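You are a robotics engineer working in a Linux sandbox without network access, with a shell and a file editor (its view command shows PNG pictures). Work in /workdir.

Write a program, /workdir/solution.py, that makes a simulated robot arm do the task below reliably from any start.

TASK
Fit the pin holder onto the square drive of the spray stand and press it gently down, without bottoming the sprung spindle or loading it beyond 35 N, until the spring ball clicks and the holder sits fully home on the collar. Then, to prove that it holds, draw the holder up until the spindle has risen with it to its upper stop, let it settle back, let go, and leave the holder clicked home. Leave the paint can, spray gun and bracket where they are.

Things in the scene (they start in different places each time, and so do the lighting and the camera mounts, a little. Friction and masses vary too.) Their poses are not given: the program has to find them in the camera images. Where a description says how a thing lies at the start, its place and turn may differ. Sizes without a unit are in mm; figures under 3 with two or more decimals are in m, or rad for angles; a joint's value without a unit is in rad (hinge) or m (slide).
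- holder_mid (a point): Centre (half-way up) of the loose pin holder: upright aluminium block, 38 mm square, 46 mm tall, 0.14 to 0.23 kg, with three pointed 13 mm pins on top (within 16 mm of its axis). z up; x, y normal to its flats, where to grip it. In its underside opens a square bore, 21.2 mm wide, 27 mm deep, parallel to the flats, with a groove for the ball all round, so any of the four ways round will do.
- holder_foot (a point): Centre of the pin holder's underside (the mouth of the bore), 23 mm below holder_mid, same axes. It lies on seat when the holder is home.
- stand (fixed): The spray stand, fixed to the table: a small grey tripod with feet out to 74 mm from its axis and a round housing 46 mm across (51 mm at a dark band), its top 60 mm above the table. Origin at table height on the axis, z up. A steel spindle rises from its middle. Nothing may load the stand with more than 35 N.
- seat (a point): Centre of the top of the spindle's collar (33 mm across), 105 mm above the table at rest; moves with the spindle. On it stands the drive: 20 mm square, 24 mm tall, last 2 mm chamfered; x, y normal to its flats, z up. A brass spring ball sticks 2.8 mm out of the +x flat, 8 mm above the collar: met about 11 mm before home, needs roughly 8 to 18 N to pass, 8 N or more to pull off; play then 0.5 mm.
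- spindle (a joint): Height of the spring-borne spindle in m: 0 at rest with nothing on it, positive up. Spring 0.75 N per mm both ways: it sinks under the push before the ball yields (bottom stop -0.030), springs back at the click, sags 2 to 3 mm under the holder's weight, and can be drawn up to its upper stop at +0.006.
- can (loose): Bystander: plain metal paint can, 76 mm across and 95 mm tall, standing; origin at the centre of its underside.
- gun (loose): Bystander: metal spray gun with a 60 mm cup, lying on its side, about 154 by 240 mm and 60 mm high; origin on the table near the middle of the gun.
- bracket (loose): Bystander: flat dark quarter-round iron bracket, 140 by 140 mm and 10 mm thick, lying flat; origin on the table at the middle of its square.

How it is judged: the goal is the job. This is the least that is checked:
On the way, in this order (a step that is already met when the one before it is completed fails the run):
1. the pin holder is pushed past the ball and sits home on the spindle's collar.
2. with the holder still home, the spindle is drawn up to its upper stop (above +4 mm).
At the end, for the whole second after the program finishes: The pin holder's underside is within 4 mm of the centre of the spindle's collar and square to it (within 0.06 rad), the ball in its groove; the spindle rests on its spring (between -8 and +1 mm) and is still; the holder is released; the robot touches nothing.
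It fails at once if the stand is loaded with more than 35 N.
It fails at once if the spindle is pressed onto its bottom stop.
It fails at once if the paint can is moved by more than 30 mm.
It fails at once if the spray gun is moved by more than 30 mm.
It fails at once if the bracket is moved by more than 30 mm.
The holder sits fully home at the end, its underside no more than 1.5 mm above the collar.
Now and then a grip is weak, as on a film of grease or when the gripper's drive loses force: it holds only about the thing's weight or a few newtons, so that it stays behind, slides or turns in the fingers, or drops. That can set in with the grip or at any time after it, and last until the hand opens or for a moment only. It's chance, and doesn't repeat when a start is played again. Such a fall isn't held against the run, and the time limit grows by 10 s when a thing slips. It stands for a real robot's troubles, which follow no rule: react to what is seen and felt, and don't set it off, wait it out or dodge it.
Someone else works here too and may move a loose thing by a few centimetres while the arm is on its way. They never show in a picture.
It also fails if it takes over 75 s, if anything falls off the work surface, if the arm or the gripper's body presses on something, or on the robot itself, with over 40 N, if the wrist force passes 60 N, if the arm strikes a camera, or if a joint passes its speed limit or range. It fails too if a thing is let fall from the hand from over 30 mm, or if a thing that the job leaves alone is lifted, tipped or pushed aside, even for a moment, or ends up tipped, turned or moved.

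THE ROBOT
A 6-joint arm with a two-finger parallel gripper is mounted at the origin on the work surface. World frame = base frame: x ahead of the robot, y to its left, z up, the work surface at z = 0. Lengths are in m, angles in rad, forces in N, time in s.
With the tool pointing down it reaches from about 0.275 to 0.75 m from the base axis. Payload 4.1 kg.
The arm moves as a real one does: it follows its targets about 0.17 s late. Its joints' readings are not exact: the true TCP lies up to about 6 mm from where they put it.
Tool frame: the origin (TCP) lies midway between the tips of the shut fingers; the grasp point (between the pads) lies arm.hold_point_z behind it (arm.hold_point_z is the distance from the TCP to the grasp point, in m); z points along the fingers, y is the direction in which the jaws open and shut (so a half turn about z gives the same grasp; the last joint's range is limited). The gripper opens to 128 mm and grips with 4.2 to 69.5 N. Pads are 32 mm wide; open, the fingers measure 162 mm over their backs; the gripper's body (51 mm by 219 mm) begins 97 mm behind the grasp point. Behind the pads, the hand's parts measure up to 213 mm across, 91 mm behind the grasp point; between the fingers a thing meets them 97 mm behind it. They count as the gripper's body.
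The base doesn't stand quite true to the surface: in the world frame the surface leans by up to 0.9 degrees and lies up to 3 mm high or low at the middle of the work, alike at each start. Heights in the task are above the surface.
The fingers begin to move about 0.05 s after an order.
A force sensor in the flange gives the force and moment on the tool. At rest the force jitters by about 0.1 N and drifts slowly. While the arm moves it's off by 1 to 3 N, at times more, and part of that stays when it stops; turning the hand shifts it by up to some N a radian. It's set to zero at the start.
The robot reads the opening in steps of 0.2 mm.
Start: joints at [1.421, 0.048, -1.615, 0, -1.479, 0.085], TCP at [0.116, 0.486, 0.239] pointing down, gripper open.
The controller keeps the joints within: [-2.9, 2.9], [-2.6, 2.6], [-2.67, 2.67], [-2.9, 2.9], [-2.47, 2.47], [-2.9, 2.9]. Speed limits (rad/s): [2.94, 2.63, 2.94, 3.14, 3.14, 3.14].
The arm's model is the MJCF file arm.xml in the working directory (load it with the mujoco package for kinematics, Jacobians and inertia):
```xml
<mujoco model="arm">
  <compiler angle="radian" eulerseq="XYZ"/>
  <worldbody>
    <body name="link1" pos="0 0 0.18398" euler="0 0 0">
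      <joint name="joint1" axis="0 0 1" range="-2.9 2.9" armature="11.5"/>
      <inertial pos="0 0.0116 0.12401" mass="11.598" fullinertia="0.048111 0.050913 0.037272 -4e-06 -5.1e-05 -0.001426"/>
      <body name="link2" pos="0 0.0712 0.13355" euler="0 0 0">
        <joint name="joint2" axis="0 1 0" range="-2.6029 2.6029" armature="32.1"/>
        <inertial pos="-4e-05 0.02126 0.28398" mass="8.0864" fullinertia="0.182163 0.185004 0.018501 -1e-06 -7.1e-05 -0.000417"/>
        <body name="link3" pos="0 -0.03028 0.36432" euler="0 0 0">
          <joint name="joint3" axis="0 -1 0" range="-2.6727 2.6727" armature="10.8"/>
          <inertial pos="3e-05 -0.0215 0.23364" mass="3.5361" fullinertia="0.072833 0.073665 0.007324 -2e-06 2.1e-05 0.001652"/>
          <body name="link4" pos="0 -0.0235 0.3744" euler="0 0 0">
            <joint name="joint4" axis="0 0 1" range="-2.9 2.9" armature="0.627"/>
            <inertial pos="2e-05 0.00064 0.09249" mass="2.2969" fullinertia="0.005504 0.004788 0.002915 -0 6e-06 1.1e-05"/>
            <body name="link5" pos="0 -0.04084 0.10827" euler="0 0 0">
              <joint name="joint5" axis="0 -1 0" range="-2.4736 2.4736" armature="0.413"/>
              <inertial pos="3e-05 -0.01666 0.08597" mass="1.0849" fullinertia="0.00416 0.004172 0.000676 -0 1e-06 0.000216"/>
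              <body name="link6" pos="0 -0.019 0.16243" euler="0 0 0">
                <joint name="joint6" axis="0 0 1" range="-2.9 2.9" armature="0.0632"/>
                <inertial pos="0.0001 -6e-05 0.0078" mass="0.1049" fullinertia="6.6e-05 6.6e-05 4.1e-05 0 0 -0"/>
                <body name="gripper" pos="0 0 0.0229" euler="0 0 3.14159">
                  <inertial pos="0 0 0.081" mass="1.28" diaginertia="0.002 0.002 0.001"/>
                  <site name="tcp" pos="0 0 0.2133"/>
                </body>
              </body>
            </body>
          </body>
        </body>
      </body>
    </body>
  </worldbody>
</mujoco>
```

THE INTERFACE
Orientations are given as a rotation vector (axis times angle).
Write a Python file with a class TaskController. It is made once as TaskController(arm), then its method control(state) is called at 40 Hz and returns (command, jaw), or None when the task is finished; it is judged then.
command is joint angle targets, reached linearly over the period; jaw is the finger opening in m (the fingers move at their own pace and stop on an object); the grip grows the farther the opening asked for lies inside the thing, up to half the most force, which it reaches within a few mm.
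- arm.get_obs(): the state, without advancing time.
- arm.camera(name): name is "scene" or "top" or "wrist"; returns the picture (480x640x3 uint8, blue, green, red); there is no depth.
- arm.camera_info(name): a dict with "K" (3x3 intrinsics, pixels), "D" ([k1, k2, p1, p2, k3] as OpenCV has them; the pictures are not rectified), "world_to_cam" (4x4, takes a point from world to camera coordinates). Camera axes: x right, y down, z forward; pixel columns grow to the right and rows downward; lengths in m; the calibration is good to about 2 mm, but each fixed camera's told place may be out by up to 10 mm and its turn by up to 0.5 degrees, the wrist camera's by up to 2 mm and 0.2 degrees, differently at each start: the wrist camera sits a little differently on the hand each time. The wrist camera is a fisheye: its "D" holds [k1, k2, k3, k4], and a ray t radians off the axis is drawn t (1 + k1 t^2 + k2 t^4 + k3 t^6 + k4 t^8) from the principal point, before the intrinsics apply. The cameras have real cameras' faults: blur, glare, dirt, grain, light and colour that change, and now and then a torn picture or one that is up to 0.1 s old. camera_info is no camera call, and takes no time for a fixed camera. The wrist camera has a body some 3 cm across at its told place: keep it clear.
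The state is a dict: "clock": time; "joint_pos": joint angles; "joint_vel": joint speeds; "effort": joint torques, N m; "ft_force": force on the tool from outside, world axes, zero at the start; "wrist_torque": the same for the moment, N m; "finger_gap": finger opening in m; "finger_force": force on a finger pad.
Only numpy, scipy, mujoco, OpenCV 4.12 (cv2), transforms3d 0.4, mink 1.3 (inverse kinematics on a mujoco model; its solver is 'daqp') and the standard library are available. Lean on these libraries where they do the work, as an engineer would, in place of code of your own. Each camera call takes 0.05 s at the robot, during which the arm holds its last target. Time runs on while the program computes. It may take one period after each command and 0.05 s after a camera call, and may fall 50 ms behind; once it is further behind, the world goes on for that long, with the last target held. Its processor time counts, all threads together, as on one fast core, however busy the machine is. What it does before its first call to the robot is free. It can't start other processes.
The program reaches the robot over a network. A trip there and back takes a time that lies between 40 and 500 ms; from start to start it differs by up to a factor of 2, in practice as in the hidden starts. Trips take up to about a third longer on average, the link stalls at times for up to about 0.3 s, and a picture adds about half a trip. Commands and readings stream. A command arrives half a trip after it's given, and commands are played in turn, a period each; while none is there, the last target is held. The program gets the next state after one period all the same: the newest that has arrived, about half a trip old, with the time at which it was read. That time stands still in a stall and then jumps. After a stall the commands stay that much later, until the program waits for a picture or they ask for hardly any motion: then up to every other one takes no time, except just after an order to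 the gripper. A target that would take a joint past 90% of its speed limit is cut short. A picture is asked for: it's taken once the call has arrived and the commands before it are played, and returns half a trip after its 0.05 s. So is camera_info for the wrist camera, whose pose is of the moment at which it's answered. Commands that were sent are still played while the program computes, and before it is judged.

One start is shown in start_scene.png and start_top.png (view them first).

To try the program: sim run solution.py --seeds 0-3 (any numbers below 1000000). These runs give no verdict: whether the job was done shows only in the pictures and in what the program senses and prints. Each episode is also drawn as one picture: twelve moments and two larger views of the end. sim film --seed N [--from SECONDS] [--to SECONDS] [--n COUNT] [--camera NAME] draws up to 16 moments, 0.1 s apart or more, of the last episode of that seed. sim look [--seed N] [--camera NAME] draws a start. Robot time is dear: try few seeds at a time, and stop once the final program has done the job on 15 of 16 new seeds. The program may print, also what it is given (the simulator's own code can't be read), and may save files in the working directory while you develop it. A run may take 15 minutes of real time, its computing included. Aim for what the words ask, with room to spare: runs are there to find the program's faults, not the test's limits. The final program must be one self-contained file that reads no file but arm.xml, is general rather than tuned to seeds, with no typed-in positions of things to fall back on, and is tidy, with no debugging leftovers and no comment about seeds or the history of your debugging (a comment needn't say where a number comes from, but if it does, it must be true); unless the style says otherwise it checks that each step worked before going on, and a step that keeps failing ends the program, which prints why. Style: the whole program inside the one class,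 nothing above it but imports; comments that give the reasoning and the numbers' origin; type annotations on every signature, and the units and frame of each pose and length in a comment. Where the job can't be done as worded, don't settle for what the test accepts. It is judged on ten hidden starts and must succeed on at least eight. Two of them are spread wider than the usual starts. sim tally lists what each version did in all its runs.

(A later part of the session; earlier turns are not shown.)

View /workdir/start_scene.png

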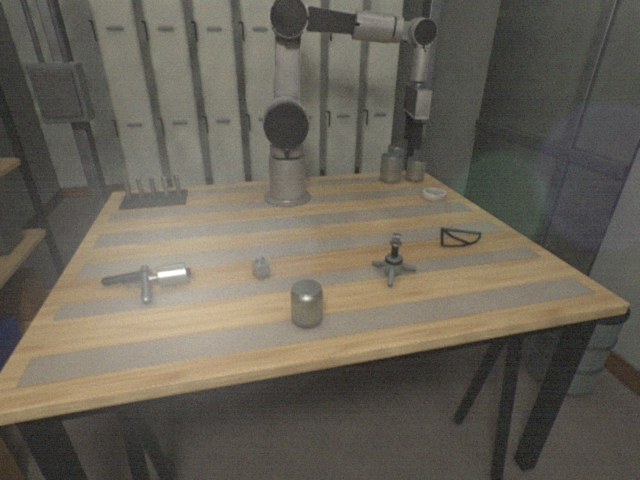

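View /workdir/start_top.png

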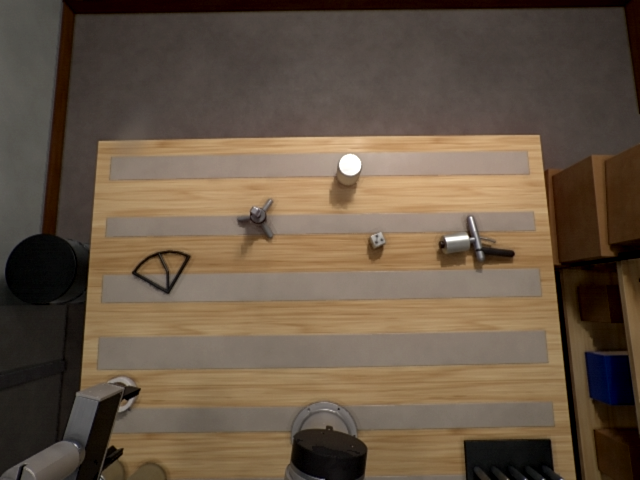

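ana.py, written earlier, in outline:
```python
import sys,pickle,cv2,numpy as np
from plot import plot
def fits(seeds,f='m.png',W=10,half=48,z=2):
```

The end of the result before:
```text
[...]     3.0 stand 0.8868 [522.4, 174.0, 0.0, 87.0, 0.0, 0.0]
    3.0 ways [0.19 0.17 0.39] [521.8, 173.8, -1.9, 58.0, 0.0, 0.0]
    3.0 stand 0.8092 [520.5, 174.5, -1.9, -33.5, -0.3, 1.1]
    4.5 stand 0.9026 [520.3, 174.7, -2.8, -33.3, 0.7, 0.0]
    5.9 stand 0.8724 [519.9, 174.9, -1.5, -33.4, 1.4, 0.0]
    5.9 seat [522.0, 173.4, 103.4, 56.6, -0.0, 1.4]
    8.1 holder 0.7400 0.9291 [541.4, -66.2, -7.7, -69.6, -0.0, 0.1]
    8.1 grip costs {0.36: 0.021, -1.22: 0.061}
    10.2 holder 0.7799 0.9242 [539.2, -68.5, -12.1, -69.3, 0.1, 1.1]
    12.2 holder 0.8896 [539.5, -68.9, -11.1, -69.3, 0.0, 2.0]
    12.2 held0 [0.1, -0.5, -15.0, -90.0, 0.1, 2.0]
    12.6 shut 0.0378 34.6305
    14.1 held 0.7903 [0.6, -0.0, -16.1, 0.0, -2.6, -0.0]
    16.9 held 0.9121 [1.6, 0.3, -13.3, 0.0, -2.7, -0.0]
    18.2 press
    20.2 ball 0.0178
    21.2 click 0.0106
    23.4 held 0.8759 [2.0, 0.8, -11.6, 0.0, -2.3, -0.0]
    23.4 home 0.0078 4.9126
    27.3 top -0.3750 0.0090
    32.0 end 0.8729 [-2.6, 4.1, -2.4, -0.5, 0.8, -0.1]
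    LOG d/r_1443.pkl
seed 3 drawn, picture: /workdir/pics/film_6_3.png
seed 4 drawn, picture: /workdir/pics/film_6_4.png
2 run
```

View /workdir/m2.png

```bash
cd /workdir; python -c "
import ana; ana.fits([3,4],W=5,z=4)"
```

View /workdir/m.png

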